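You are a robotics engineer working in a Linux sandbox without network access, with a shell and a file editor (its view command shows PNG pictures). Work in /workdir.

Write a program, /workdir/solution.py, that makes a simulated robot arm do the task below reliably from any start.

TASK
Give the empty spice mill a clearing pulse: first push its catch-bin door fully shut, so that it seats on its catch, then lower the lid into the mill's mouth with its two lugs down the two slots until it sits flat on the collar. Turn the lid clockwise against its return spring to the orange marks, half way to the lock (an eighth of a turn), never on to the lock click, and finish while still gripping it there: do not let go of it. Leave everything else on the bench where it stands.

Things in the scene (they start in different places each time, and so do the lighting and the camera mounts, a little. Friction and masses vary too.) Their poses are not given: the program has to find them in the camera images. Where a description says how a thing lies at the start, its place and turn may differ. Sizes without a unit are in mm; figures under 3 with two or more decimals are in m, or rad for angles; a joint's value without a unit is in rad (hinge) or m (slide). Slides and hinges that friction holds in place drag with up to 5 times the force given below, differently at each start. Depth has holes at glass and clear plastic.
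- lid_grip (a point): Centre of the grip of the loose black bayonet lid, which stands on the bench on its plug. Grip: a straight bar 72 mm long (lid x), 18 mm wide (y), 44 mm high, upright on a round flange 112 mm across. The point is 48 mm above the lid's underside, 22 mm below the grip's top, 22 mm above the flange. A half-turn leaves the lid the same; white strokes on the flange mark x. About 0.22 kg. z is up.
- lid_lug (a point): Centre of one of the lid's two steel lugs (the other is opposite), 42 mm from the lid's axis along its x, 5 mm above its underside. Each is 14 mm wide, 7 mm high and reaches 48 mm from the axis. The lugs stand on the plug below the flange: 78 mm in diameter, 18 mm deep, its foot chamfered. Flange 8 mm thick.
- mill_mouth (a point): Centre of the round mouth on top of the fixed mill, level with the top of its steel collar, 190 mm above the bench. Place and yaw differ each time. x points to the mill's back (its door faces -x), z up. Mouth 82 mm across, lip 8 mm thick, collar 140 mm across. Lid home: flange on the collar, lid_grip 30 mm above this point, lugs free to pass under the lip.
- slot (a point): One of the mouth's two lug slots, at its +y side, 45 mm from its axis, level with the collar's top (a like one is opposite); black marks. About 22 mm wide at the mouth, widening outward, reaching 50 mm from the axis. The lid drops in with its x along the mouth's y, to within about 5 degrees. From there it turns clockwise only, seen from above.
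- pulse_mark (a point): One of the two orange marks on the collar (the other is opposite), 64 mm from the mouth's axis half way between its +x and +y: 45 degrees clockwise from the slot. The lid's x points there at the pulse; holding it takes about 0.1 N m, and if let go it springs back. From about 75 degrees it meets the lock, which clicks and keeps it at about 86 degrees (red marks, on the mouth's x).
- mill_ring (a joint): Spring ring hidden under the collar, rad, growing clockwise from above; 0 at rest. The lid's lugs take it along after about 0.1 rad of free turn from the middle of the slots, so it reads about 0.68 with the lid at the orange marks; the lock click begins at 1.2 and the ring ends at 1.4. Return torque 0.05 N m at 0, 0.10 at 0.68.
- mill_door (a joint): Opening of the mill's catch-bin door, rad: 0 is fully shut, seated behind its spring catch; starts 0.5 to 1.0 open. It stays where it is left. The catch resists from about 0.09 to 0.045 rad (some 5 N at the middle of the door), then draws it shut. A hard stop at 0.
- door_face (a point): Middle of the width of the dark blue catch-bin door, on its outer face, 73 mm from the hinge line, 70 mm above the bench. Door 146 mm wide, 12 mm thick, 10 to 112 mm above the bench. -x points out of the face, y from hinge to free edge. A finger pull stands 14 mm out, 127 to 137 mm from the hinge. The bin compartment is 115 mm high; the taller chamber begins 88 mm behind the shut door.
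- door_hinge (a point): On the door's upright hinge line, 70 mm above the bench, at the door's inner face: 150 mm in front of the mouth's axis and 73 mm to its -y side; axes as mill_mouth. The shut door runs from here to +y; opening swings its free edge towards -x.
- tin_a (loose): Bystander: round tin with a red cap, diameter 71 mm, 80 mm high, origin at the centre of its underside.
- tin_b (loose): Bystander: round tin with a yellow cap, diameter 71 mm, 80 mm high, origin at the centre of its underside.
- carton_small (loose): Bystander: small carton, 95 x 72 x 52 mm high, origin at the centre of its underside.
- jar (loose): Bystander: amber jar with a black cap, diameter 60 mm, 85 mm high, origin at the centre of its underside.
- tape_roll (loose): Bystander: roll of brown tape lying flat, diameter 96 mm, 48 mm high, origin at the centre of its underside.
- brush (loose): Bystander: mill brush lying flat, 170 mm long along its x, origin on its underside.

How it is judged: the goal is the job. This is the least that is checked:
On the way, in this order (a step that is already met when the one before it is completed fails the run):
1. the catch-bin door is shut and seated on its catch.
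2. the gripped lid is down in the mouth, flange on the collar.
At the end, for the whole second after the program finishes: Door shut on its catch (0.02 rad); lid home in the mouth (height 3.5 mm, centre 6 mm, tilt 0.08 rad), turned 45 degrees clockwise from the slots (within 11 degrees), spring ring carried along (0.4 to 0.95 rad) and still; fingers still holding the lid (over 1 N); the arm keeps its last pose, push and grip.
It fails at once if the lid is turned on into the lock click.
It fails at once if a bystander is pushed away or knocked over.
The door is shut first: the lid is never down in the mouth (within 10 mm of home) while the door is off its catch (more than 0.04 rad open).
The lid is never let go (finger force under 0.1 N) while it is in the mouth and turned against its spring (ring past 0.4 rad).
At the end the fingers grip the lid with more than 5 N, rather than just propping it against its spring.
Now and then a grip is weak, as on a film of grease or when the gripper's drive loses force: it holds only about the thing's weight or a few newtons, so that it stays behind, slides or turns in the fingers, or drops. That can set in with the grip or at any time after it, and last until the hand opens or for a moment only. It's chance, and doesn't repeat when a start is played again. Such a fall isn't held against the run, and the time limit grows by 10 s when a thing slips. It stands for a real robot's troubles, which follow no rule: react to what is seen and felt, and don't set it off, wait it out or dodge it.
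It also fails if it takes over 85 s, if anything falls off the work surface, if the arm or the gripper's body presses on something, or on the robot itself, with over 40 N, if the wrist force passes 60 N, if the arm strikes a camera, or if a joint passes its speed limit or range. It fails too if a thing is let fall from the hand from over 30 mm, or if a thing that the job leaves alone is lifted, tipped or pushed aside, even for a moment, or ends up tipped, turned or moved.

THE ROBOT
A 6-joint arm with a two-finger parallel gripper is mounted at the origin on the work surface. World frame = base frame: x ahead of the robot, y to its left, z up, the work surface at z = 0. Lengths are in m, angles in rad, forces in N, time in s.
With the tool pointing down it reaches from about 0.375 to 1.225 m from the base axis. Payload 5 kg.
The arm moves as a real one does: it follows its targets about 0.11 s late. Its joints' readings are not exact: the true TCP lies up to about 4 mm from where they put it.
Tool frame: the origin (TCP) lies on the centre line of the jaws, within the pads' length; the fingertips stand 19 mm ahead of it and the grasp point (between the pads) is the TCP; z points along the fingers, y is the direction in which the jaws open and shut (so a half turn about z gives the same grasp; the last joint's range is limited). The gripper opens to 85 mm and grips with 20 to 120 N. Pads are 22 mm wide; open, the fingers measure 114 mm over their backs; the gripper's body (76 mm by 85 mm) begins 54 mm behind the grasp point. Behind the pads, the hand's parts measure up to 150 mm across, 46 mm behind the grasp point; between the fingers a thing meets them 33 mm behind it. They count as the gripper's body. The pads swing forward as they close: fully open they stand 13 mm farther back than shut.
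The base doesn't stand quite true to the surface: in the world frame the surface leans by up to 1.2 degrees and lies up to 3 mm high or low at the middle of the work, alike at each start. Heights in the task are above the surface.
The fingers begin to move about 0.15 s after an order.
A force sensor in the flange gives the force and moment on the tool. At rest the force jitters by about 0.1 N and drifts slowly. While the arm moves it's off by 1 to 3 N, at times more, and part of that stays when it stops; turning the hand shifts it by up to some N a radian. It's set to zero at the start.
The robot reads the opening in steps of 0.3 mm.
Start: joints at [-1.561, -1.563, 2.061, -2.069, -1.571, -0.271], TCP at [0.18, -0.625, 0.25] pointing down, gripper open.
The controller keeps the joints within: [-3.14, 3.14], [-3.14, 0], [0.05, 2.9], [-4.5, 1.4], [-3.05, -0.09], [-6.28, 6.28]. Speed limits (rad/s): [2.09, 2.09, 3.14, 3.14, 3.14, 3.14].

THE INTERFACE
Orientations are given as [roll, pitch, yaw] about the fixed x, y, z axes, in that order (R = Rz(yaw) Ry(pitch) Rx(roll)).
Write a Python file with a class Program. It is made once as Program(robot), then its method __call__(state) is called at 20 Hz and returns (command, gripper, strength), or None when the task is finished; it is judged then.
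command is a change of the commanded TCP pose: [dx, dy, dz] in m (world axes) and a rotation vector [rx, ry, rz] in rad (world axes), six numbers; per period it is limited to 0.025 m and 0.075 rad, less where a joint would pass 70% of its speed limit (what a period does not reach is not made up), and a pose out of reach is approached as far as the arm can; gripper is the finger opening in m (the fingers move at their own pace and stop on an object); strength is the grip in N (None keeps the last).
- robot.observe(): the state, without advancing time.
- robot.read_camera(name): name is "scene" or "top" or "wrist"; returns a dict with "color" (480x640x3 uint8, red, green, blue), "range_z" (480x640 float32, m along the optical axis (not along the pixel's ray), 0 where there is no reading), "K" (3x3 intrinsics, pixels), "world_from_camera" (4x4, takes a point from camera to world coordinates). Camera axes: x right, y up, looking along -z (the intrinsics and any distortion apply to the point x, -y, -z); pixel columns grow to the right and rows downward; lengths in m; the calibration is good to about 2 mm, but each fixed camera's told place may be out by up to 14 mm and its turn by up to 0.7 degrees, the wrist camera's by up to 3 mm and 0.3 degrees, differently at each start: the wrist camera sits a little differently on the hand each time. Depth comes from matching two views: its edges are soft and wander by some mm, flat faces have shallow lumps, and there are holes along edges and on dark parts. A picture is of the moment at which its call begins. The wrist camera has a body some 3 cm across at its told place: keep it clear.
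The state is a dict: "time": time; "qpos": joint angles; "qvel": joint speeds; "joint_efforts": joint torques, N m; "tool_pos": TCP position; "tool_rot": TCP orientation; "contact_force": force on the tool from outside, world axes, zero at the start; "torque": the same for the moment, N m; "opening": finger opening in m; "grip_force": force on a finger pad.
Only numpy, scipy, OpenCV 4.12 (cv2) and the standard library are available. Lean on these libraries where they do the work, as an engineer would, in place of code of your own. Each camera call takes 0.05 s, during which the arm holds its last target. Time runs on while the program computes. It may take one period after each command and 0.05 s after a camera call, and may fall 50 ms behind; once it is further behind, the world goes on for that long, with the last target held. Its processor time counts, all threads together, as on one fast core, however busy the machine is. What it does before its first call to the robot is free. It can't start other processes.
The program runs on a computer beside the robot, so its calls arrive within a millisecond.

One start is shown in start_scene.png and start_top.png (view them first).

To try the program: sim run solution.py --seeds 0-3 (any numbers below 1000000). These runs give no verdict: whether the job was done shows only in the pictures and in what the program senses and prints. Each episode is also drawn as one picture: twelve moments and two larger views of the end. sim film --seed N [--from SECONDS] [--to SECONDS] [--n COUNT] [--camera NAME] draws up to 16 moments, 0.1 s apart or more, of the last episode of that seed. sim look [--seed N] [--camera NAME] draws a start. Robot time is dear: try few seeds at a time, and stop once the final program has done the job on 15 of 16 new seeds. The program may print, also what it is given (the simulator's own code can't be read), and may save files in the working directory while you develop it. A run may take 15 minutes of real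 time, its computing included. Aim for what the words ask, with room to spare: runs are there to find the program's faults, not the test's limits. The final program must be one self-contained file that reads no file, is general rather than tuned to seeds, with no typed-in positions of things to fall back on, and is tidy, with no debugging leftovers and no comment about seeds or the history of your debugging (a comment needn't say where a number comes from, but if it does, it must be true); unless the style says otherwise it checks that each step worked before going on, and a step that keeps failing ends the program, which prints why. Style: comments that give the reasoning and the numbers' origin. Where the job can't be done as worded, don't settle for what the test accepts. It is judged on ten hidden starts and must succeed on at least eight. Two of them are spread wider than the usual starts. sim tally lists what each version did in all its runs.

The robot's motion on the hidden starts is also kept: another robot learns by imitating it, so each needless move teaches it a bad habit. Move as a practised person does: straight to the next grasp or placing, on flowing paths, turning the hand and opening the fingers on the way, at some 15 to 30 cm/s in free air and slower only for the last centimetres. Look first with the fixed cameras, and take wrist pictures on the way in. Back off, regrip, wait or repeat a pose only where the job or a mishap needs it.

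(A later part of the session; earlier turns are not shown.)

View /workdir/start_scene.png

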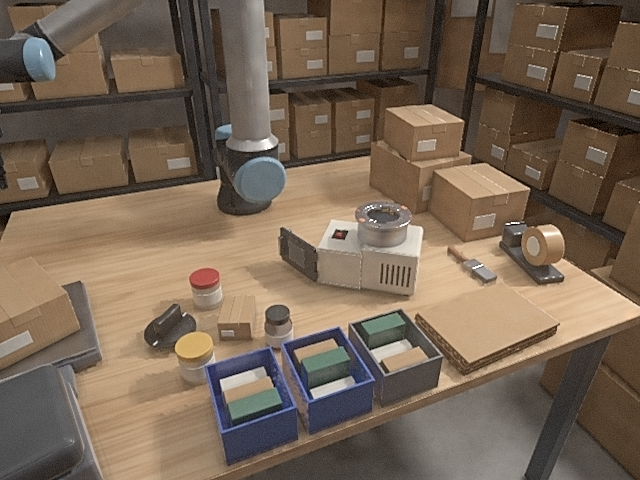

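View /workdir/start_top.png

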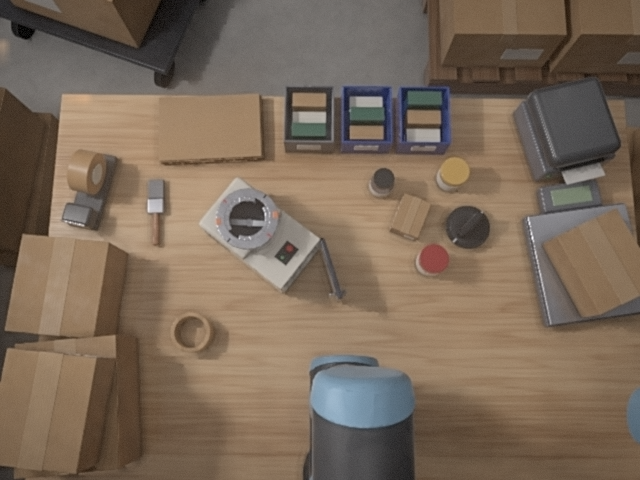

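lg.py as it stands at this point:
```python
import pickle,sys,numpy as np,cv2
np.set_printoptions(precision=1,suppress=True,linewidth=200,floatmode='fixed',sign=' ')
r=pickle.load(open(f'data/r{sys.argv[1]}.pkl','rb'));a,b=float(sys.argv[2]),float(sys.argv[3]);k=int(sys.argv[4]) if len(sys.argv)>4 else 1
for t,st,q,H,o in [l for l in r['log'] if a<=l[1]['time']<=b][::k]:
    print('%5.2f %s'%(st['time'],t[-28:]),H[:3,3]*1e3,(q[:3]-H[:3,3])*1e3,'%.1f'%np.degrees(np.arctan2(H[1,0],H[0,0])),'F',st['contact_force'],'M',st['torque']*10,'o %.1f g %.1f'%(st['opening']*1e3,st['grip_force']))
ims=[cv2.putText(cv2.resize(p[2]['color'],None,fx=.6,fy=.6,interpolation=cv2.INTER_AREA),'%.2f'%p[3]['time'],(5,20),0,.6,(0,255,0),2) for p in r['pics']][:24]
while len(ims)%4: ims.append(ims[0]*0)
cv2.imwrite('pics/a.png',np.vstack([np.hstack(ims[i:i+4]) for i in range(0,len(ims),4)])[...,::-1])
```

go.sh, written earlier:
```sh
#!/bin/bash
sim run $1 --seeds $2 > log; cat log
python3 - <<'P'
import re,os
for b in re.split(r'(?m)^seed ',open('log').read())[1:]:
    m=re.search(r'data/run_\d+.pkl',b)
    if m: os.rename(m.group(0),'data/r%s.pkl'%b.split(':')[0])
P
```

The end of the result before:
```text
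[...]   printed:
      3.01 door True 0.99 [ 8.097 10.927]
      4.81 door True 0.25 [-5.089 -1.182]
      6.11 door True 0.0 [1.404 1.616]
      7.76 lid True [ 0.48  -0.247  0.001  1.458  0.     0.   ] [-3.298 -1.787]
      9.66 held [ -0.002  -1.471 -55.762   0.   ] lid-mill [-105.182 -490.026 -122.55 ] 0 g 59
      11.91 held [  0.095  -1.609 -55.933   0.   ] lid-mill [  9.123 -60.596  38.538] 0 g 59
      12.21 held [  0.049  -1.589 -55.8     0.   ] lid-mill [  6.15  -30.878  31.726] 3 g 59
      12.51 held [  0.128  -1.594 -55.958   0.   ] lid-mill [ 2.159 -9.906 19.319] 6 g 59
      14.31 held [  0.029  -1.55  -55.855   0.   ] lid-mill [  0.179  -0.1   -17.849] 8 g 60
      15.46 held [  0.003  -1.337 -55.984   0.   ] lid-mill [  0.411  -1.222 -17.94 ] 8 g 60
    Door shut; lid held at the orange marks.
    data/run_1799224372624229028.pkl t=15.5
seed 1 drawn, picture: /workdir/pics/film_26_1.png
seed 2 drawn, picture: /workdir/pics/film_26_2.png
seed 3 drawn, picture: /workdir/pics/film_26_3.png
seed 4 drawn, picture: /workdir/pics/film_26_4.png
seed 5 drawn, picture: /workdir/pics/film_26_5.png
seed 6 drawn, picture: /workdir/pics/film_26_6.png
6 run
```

View /workdir/pics/film_26_2.png

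```bash
cd /workdir; python3 lg.py 2 4.6 6.0;python3 lg.py 2 8.3 9.2; python3 lg.py 2 13.7 15.4 2;  ./go.sh dev.py 7-14 | grep -v ' door \|drawn'
```

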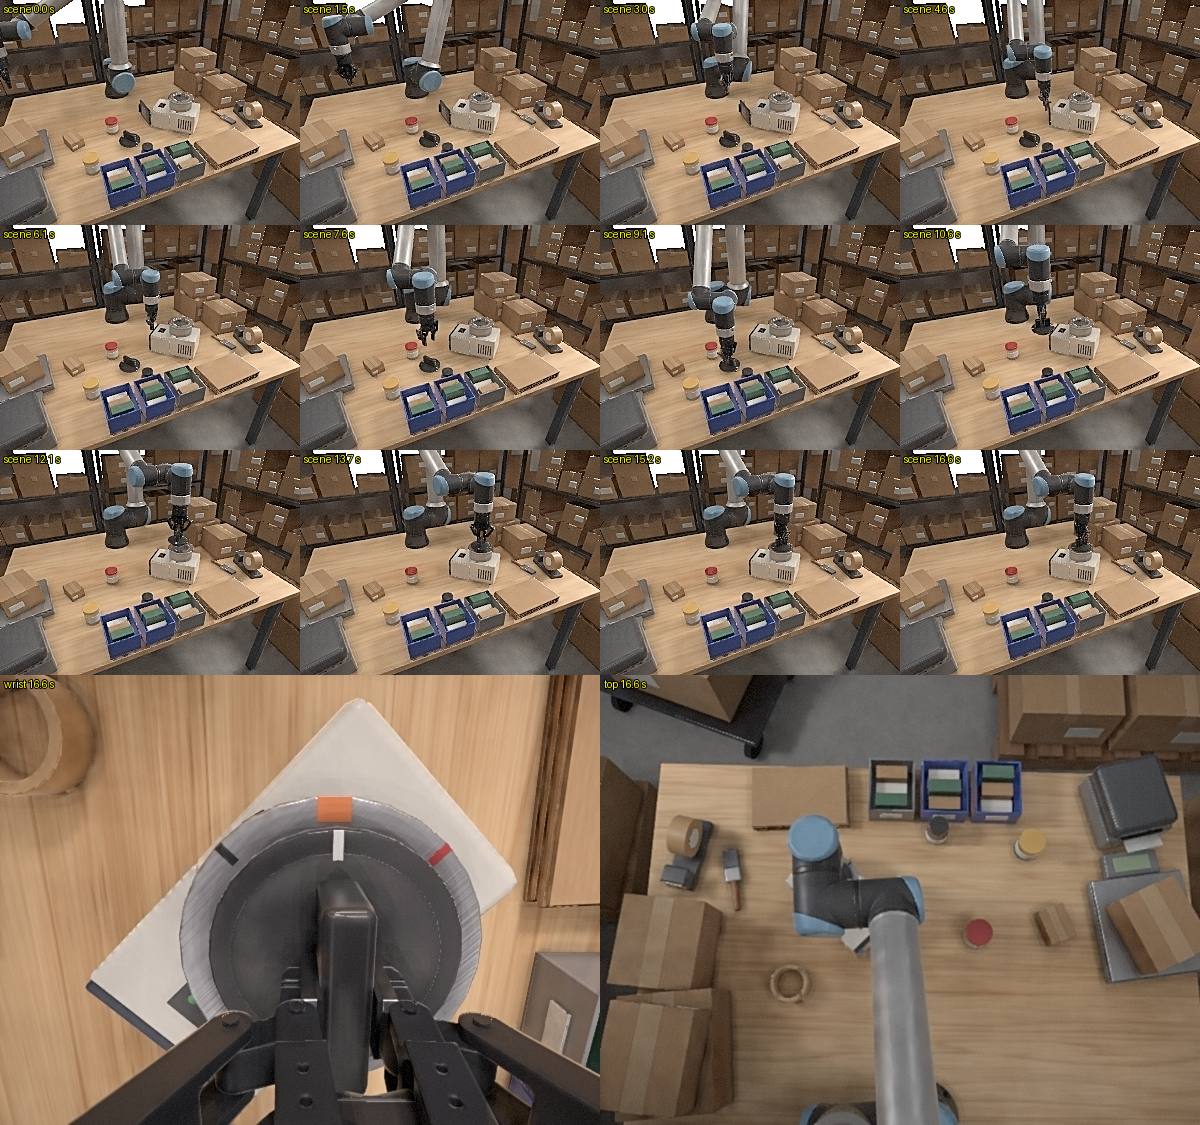

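```text
 4.60 shut_door/push_door/step_to [ 421.4   79.3  112.0] [ 2.0 17.4 -0.0] 45.6 F [-1.7  1.8  0.2] M [-4.2 -1.5 -0.1] o -0.0 g 0.5
 4.65 shut_door/push_door/step_to [ 421.8   84.9  112.0] [ 2.9 16.7 -0.0] 45.6 F [-1.8  1.2  0.5] M [-3.7 -1.0 -0.1] o -0.0 g 0.4
 4.70 shut_door/push_door/step_to [ 422.5   90.5  112.1] [ 3.3 15.0 -0.1] 45.6 F [-2.2  1.5  1.0] M [-3.4 -0.8 -0.1] o -0.0 g 0.4
 4.80 shut_door/push_door/step_to [ 424.2   99.1  112.1] [ 2.8  9.5 -0.1] 45.6 F [-1.9  2.8 -0.2] M [-3.0 -0.5  0.0] o -0.0 g 0.3
 4.85 shut_door/push_door/step_to [ 424.9  102.1  112.0] [ 3.0  8.9 -0.0] 45.6 F [-2.0  2.7 -0.6] M [-3.4 -0.4 -0.1] o -0.0 g 0.3
 4.90 shut_door/push_door/step_to [ 425.9  105.1  112.0] [ 2.9  7.8 -0.0] 45.6 F [-2.5  2.2 -0.2] M [-2.9 -0.4 -0.0] o -0.0 g 0.3
 4.95 shut_door/push_door/step_to [ 426.9  108.0  112.0] [ 2.5  6.5 -0.0] 45.6 F [-2.6  2.7 -0.5] M [-2.7 -0.3 -0.1] o -0.0 g 0.3
 5.00 shut_door/push_door/step_to [ 427.8  110.4  112.0] [ 2.2  5.3 -0.0] 45.6 F [-2.8  2.7 -1.4] M [-2.6 -0.3 -0.0] o -0.0 g 0.3
 5.05 shut_door/push_door/step_to [ 428.6  112.4  112.0] [ 1.9  4.3 -0.0] 45.6 F [-3.1  2.8 -0.2] M [-2.6 -0.2 -0.0] o -0.0 g 0.3
 5.10 shut_door/push_door/step_to [ 429.3  114.0  112.0] [ 1.6  3.4 -0.0] 45.6 F [-1.8  2.1 -0.8] M [-2.5 -0.2 -0.1] o -0.0 g 0.3
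 5.15 shut_door/push_door/step_to [ 429.9  115.3  112.1] [ 1.3  2.7 -0.1] 45.6 F [-2.9  2.1 -0.1] M [-2.4 -0.1 -0.1] o -0.0 g 0.3
 5.20 shut_door/push_door/step_to [ 430.3  116.2  112.0] [ 1.1  2.4 -0.0] 45.6 F [-4.0 -2.3  0.6] M [-16.8   4.2  -0.1] o -0.0 g 2.7
 5.25 shut_door/push_door/step_to [ 430.8  117.0  112.0] [ 1.0  2.2 -0.0] 45.6 F [-3.0 -2.0  0.6] M [-15.7   1.4  -0.2] o -0.0 g 2.2
 5.30 shut_door/push_door/step_to [ 431.1  117.6  112.1] [ 0.9  2.0 -0.1] 45.6 F [-2.2 -1.8 -0.9] M [-15.5  -1.5  -0.4] o -0.0 g 1.8
 5.35 shut_door/push_door/step_to [ 431.5  118.2  112.1] [ 0.8  2.0 -0.1] 45.6 F [-2.6 -0.9 -0.0] M [-12.8  -0.7  -0.3] o -0.0 g 1.6
 5.40 shut_door/push_door/step_to [ 431.8  118.8  112.1] [ 0.8  1.9 -0.1] 45.6 F [-2.8  0.0  0.1] M [-10.7  -0.5  -0.3] o -0.0 g 1.3
 5.45 shut_door/push_door/step_to [ 432.0  119.4  112.1] [ 0.9  1.8 -0.1] 45.6 F [-2.5  0.2  0.1] M [-8.4 -0.3 -0.2] o -0.0 g 1.0
 5.50 shut_door/push_door/step_to [ 432.3  120.0  112.0] [ 0.9  1.8 -0.0] 45.6 F [-3.3  1.0 -0.0] M [-6.4 -0.1 -0.2] o -0.0 g 0.7
 5.55 shut_door/push_door/step_to [ 432.6  120.6  112.0] [ 0.9  1.8 -0.0] 45.6 F [-3.0  1.7  0.0] M [-4.2  0.0 -0.0] o -0.0 g 0.5
 5.60 shut_door/push_door/step_to [ 432.9  121.2  112.0] [ 0.9  1.7 -0.0] 45.6 F [-2.8  3.1  0.2] M [-2.4  0.1 -0.0] o -0.0 g 0.2
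 5.65 shut_door/push_door/step_to [ 433.2  121.7  112.0] [ 1.0  1.7 -0.0] 45.6 F [-2.7  3.5 -0.3] M [-0.7  0.1 -0.0] o -0.0 g 0.0
 5.70 shut_door/push_door/step_to [ 433.5  122.3  112.0] [ 1.0  1.7 -0.0] 45.6 F [-2.4  3.1  0.5] M [-0.7  0.0  0.0] o 0.0 g 0.0
 5.75 shut_door/push_door/step_to [ 433.8  122.8  112.0] [ 1.0  1.7 -0.0] 45.6 F [-2.5  2.6  0.2] M [-0.7  0.1 -0.0] o 0.0 g 0.0
 5.80 shut_door/push_door/step_to [ 434.1  123.4  112.0] [ 1.0  1.6 -0.0] 45.6 F [-2.4  3.0  0.2] M [-0.7  0.0  0.0] o 0.0 g 0.0
 5.85 shut_door/push_door/step_to [ 434.4  123.9  112.0] [ 1.0  1.6 -0.0] 45.6 F [-4.3  0.5  0.7] M [-7.0  4.2 -0.1] o 0.0 g 1.4
 5.90 shut_door/glide [ 434.6  124.2  111.9] [-1.0 -0.6  0.5] 45.6 F [-13.9  -9.3   9.7] M [-34.6  30.5  -0.1] o 0.0 g 8.3
 5.95 shut_door/glide [ 434.6  124.3  111.9] [-3.8 -2.3  1.9] 45.6 F [-18.1 -13.0  13.3] M [-45.2  41.2   0.0] o 0.0 g 11.2
 6.00 shut_door/glide [ 434.2  123.9  112.2] [-7.2 -4.5  3.7] 45.6 F [-1.9  3.5 -0.7] M [-0.7 -0.8 -0.0] o 0.0 g 0.1
 8.30 pick_lid/glide [603.0 -81.4  81.8] [  0.4  -0.1 -18.3] 32.0 F [-2.1  4.2  0.3] M [-0.9 -0.0  0.0] o 54.9 g 0.0
 8.35 pick_lid/glide [603.1 -81.5  75.2] [  0.3   0.0 -15.5] 32.2 F [-1.7  4.0  0.3] M [-0.9  0.0 -0.0] o 54.9 g 0.0
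 8.40 pick_lid/glide [603.2 -81.5  69.3] [  0.2   0.1 -12.0] 32.4 F [-1.0  3.7 -0.3] M [-0.9  0.0 -0.0] o 54.9 g 0.0
 8.45 pick_lid/glide [603.3 -81.5  64.5] [ 0.2  0.1 -8.0] 32.5 F [-0.7  2.4 -0.7] M [-0.8  0.1  0.0] o 54.9 g 0.0
 8.50 pick_lid/grip/pause [603.3 -81.4  60.9] [ 0.2  0.0 -4.4] 32.6 F [-1.4  2.7 -0.8] M [-0.9  0.1  0.0] o 54.9 g 0.0
 8.55 pick_lid/grip/pause [603.2 -81.4  58.5] [ 0.2 -0.0 -1.9] 32.7 F [-1.5  3.7 -0.8] M [-0.8  0.1 -0.0] o 54.9 g 0.0
 8.60 pick_lid/grip/pause [603.3 -81.4  57.2] [ 0.2 -0.0 -0.7] 32.7 F [-1.6  3.3 -0.4] M [-0.7  0.1  0.0] o 54.9 g 0.0
 8.65 pick_lid/grip/pause [603.3 -81.4  56.7] [ 0.1 -0.0 -0.2] 32.7 F [-1.6  3.2  0.1] M [-0.8  0.0 -0.1] o 54.9 g 0.0
 8.70 pick_lid/grip/pause [603.4 -81.4  56.6] [ 0.1 -0.0 -0.0] 32.8 F [-1.7  3.2  0.3] M [-0.8 -0.0 -0.1] o 49.2 g 0.0
 8.75 pick_lid/grip/pause [603.4 -81.4  56.5] [ 0.0 -0.0 -0.0] 32.8 F [-2.0  3.3  0.1] M [-0.8  0.0 -0.0] o 41.9 g 0.0
 8.80 pick_lid/grip/pause [603.4 -81.4  56.5] [ 0.0 -0.0  0.0] 32.8 F [-2.0  3.3  0.2] M [-0.7  0.0 -0.0] o 34.3 g 0.0
 8.85 pick_lid/grip/pause [603.5 -81.4  56.5] [ 0.0  0.0  0.0] 32.8 F [-1.8  3.5  0.2] M [-0.7  0.1  0.0] o 26.7 g 0.0
 8.90 pick_lid/grip/pause [603.5 -81.4  56.5] [ 0.0  0.0  0.0] 32.8 F [-1.8  3.3  0.4] M [-0.1  0.8  0.1] o 19.3 g 0.4
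 8.95 lift_lid/holding [603.6 -81.5  56.7] [-0.2  0.1  0.8] 32.8 F [-1.6  3.0  0.7] M [-0.8 -0.4 -0.1] o 17.1 g 59.4
 9.00 lift_lid/holding [603.6 -81.5  56.7] [-0.1  0.1  3.4] 32.8 F [-1.2  3.2 -0.8] M [-1.1 -1.1 -0.1] o 17.1 g 59.3
 9.05 lift_lid/holding [603.3 -81.4  56.9] [ 0.1 -0.0  7.5] 32.8 F [-1.7  3.1 -3.0] M [-0.8  0.3 -0.0] o 17.1 g 58.9
 9.10 lift_lid/holding [603.2 -81.3  58.1] [ 0.3 -0.1 12.0] 32.8 F [-1.9  3.4 -3.4] M [-0.9  0.2  0.1] o 17.1 g 58.9
 9.15 lift_lid/holding [603.1 -81.3  60.7] [ 0.4 -0.1 16.3] 32.8 F [-1.1  2.5 -4.2] M [-0.7  0.2  0.0] o 17.1 g 58.9
 9.20 lift_lid/holding [603.1 -81.3  64.8] [ 0.4 -0.1 20.3] 32.8 F [-1.2  4.1 -5.1] M [-0.7  0.2 -0.1] o 17.1 g 58.9
13.70 seat_lid/holding [ 567.2  236.0  232.3] [ 0.2  0.0 -2.9] 135.5 F [-4.7  0.5 -2.3] M [-0.6 -0.2  0.6] o 17.1 g 58.9
13.80 seat_lid/holding [ 567.2  236.0  230.3] [ 0.2  0.0 -2.2] 135.5 F [-4.8  0.6 -2.1] M [-0.7 -0.2  0.5] o 17.1 g 58.9
13.90 seat_lid/holding [ 567.1  236.0  228.5] [ 0.2  0.0 -1.0] 135.5 F [-4.3  1.1 -2.0] M [-0.6 -0.2  0.6] o 17.1 g 58.9
14.00 seat_lid/holding [ 567.1  236.0  227.6] [ 0.2  0.0 -0.7] 135.5 F [-4.8  0.6 -2.3] M [-0.6 -0.2  0.6] o 17.1 g 58.9
14.10 seat_lid/holding [ 567.2  236.0  227.1] [ 0.1  0.0  0.0] 135.5 F [-5.7  0.5  3.7] M [-1.9  6.8  0.6] o 17.1 g 59.7
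14.25 pulse/turn_lid [ 567.4  236.0  227.2] [-0.0  0.0 -0.1] 135.5 F [-5.1  0.6  2.3] M [-2.3  4.0  0.9] o 17.1 g 59.6
14.35 pulse/turn_lid [ 567.4  236.0  227.2] [-0.1  0.0 -0.1] 134.6 F [-5.0 -0.1  1.5] M [-3.2  1.7  1.0] o 17.1 g 59.5
14.45 pulse/turn_lid [ 567.4  236.0  227.2] [-0.0  0.0 -0.1] 131.4 F [-4.8  0.3  1.6] M [-3.2  1.7  1.0] o 17.1 g 59.5
14.55 pulse/turn_lid [ 567.3  235.9  227.2] [ 0.0  0.1 -0.0] 125.9 F [-7.1 -0.7  1.6] M [-7.4  6.1  1.9] o 17.1 g 59.5
14.65 pulse/turn_lid [ 567.3  235.9  227.1] [ 0.0  0.1 -0.0] 119.0 F [-6.7  0.0  3.2] M [-7.6  7.4  2.0] o 17.1 g 59.5
14.75 pulse/turn_lid [ 567.3  235.9  227.1] [ 0.1  0.1 -0.0] 111.3 F [-6.3 -0.5  3.6] M [-7.5  8.8  2.1] o 17.1 g 59.5
14.85 pulse/turn_lid [ 567.2  235.9  227.1] [ 0.1  0.1  0.0] 103.8 F [-6.9  0.6  2.0] M [-6.9 10.1  2.1] o 17.1 g 59.5
14.95 pulse/turn_lid [ 567.2  235.9  227.1] [ 0.2  0.1  0.0] 97.4 F [-9.1 -0.9  3.7] M [-8.6 14.4  2.4] o 17.1 g 59.6
15.05 pulse/turn_lid [ 567.1  235.9  227.1] [ 0.2  0.1  0.1] 93.0 F [-9.7  0.6  4.9] M [-7.0 18.2  2.7] o 17.1 g 59.9
15.15 pulse/turn_lid [ 567.1  235.9  227.1] [ 0.3  0.1  0.1] 91.0 F [-10.9   0.7   5.8] M [-7.3 20.8  3.0] o 17.1 g 60.1
15.25 pulse/turn_lid [ 567.0  235.9  227.1] [ 0.3  0.1  0.1] 90.6 F [-11.0   0.5   5.1] M [-7.4 21.0  2.9] o 17.1 g 60.0
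seed 7: ran (16.34 s, 0.09 s of it while the program computed)
  peaks (forces smoothed over 0.04 s; joint_speed as a share of its limit): {'wrist_N': 24.82, 'joint_speed': 0.53}
  printed:
      7.74 lid True [ 0.616 -0.103  0.002  2.303  0.     0.   ] [-0.154 -1.103]
      9.64 held [ -0.24    0.294 -55.698   0.   ] lid-mill [  24.257 -390.597 -122.452] 0 g 36
      11.44 held [ -0.339   0.31  -55.508   0.   ] lid-mill [ 19.584 -58.323  38.916] 0 g 37
      11.74 held [ -0.156   0.33  -55.741   0.   ] lid-mill [ 10.643 -27.48   30.129] 4 g 36
      12.04 held [ -0.144   0.299 -55.836   0.   ] lid-mill [ 3.45  -8.513 18.583] 7 g 36
      13.84 held [ -0.189   0.333 -55.691   0.   ] lid-mill [  0.038  -0.058 -17.954] 9 g 37
      14.99 held [ -0.3     0.393 -55.677   0.   ] lid-mill [ -0.357  -0.014 -17.918] 9 g 36
    Door shut; lid held at the orange marks.
    data/run_1799224395555174520.pkl t=15.0
seed 8: ran (18.0 s, 0.1 s of it while the program computed)
  peaks (forces smoothed over 0.04 s; joint_speed as a share of its limit): {'wrist_N': 18.57, 'joint_speed': 0.43}
  printed:
      8.20 lid True [ 0.543 -0.222  0.001 -2.959  0.     0.   ] [ 0.711 -2.869]
      10.10 held [  1.491   0.191 -56.071   0.   ] lid-mill [ -27.072 -514.728 -122.899] 0 g 58
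      13.05 held [  1.665   0.181 -56.184   0.   ] lid-mill [ 19.044 -58.225  38.621] 0 g 58
      13.35 held [  1.706   0.194 -56.246   0.   ] lid-mill [ 10.485 -28.684  31.411] 3 g 59
      13.65 held [  1.657   0.205 -56.183   0.   ] lid-mill [ 3.56  -9.049 19.43 ] 6 g 59
      15.50 held [  1.868   0.294 -56.309   0.   ] lid-mill [ -0.209   0.012 -18.499] 8 g 59
      16.65 held [  1.658   0.374 -56.279   0.   ] lid-mill [  0.55    0.772 -18.419] 8 g 59
    Door shut; lid held at the orange marks.
    data/run_1799224398436703021.pkl t=16.6
seed 9: ran (16.09 s, 0.09 s of it while the program computed)
  peaks (forces smoothed over 0.04 s; joint_speed as a share of its limit): {'wrist_N': 18.94, 'joint_speed': 0.43}
  printed:
      6.94 lid True [ 0.452 -0.11   0.    -2.34   0.     0.   ] [ 1.04  -6.643]
      8.89 held [  0.02   -1.774 -56.016   0.   ] lid-mill [-159.019 -349.248 -122.886] 0 g 59
      11.19 held [  0.041  -1.973 -56.101   0.   ] lid-mill [  1.894 -61.235  38.661] 0 g 59
      11.49 held [  0.085  -1.957 -56.111   0.   ] lid-mill [  4.013 -32.697  32.553] 3 g 59
      11.79 held [  0.029  -1.951 -55.994   0.   ] lid-mill [  1.741 -10.683  19.934] 6 g 59
      13.59 held [  0.14   -1.892 -56.076   0.   ] lid-mill [ -0.059  -0.036 -18.086] 8 g 60
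      14.74 held [ -0.126  -1.803 -55.987   0.   ] lid-mill [  0.888  -1.354 -17.959] 8 g 59
    Door shut; lid held at the orange marks.
    data/run_1799224397655937822.pkl t=14.7
seed 10: ran (16.7 s, 0.15 s of it while the program computed)
  peaks (forces smoothed over 0.04 s; joint_speed as a share of its limit): {'wrist_N': 15.08, 'joint_speed': 0.43}
  printed:
      7.70 lid True [ 0.619 -0.175  0.002 -2.521  0.     0.   ] [1.934 2.243]
      9.60 held [  0.716   1.441 -55.801   0.   ] lid-mill [   3.706 -404.308 -122.501] 0 g 58
      11.75 held [  0.859   1.395 -55.955   0.   ] lid-mill [ 16.322 -59.044  38.589] 0 g 58
      12.05 held [  0.862   1.409 -55.871   0.   ] lid-mill [  9.404 -27.888  31.685] 4 g 58
      12.35 held [  0.93    1.395 -56.012   0.   ] lid-mill [ 3.126 -8.666 19.348] 7 g 58
      14.15 held [  0.796   1.437 -55.928   0.   ] lid-mill [  0.121  -0.131 -17.958] 9 g 59
      15.30 held [  0.744   1.547 -55.983   0.   ] lid-mill [ -0.074   1.033 -17.983] 9 g 59
    Door shut; lid held at the orange marks.
    data/run_1799224395310569275.pkl t=15.3
seed 11: ran (17.26 s, 0.06 s of it while the program computed)
  peaks (forces smoothed over 0.04 s; joint_speed as a share of its limit): {'wrist_N': 15.49, 'joint_speed': 0.43}
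  printed:
      7.81 lid True [ 0.369 -0.252 -0.    -2.62   0.     0.   ] [-4.651  3.555]
      9.76 held [ -0.234  -1.395 -57.051   0.   ] lid-mill [-189.221 -505.784 -123.397] 0 g 58
      12.16 held [ -0.342  -1.591 -57.      0.   ] lid-mill [ -0.13  -61.425  38.769] 0 g 58
      12.46 held [ -0.297  -1.592 -57.032   0.   ] lid-mill [  0.063 -32.267  31.344] 3 g 58
      12.76 held [ -0.448  -1.578 -56.865   0.   ] lid-mill [  0.24  -10.528  19.518] 6 g 58
      14.76 held [ -0.293  -1.462 -57.062   0.   ] lid-mill [  0.018   0.041 -19.231] 8 g 60
      15.91 held [ -0.625  -1.325 -56.921   0.   ] lid-mill [ -0.128  -1.48  -18.96 ] 8 g 59
    Door shut; lid held at the orange marks.
    data/run_1799224411459808015.pkl t=15.9
seed 12: ran (16.3 s, 0.1 s of it while the program computed)
  peaks (forces smoothed over 0.04 s; joint_speed as a share of its limit): {'wrist_N': 20.4, 'joint_speed': 0.43}
  printed:
      7.60 lid True [ 0.549 -0.133  0.002  1.117  0.     0.   ] [9.783 4.587]
      9.50 held [  1.029  -0.561 -56.      0.   ] lid-mill [ -18.205 -423.874 -122.685] 0 g 59
      11.40 held [  1.002  -0.672 -55.988   0.   ] lid-mill [ 14.542 -59.671  38.759] 0 g 59
      11.70 held [  1.19   -0.654 -56.113   0.   ] lid-mill [ 11.251 -29.845  31.349] 4 g 59
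      12.00 held [  0.994  -0.666 -55.953   0.   ] lid-mill [ 4.35  -9.688 19.385] 7 g 59
      13.75 held [  0.996  -0.626 -56.148   0.   ] lid-mill [  0.003  -0.017 -17.943] 9 g 60
      14.90 held [  0.931  -0.583 -56.037   0.   ] lid-mill [  0.872  -0.188 -17.719] 9 g 59
    Door shut; lid held at the orange marks.
    data/run_1799224408428212927.pkl t=14.9
seed 13: ran (17.57 s, 0.07 s of it while the program computed)
  peaks (forces smoothed over 0.04 s; joint_speed as a share of its limit): {'wrist_N': 24.82, 'joint_speed': 0.52}
  printed:
      8.72 lid True [ 0.52  -0.158  0.001  3.09   0.     0.   ] [2.257 6.173]
      10.62 held [ -0.16   -2.485 -56.151   0.   ] lid-mill [ -90.817 -437.927 -122.928] 0 g 59
      12.67 held [ -0.22   -2.503 -55.984   0.   ] lid-mill [  8.503 -60.906  38.862] 0 g 59
      12.97 held [ -0.421  -2.506 -55.802   0.   ] lid-mill [  6.56  -33.131  31.665] 3 g 59
      13.27 held [ -0.435  -2.509 -55.813   0.   ] lid-mill [  2.45  -10.991  19.47 ] 6 g 59
      15.07 held [ -0.228  -2.393 -56.014   0.   ] lid-mill [ -0.177   0.027 -18.223] 8 g 60
      16.22 held [ -0.384  -2.377 -55.971   0.   ] lid-mill [  0.744  -1.806 -17.933] 8 g 59
    Door shut; lid held at the orange marks.
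    data/run_1799224411115571239.pkl t=16.2
seed 14: ran (15.54 s, 0.09 s of it while the program computed)
  peaks (forces smoothed over 0.04 s; joint_speed as a share of its limit): {'wrist_N': 17.32, 'joint_speed': 0.43}
  printed:
      7.09 lid True [ 0.538 -0.089  0.     1.437  0.     0.   ] [ 2.251 -3.445]
      9.04 held [ -0.279  -1.487 -55.862   0.   ] lid-mill [ -67.276 -333.385 -122.788] 0 g 59
      10.69 held [ -0.246  -1.569 -55.827   0.   ] lid-mill [ 13.318 -59.871  38.668] 0 g 59
      10.99 held [ -0.262  -1.558 -55.861   0.   ] lid-mill [  7.054 -30.401  32.266] 3 g 59
      11.29 held [ -0.259  -1.553 -55.815   0.   ] lid-mill [ 2.291 -9.811 19.735] 6 g 59
      13.04 held [ -0.15   -1.513 -55.943   0.   ] lid-mill [ -0.133   0.001 -17.952] 8 g 60
      14.19 held [ -0.344  -1.396 -55.897   0.   ] lid-mill [  0.415  -1.233 -17.969] 8 g 59
    Door shut; lid held at the orange marks.
    data/run_1799224411446764986.pkl t=14.2
8 run
```

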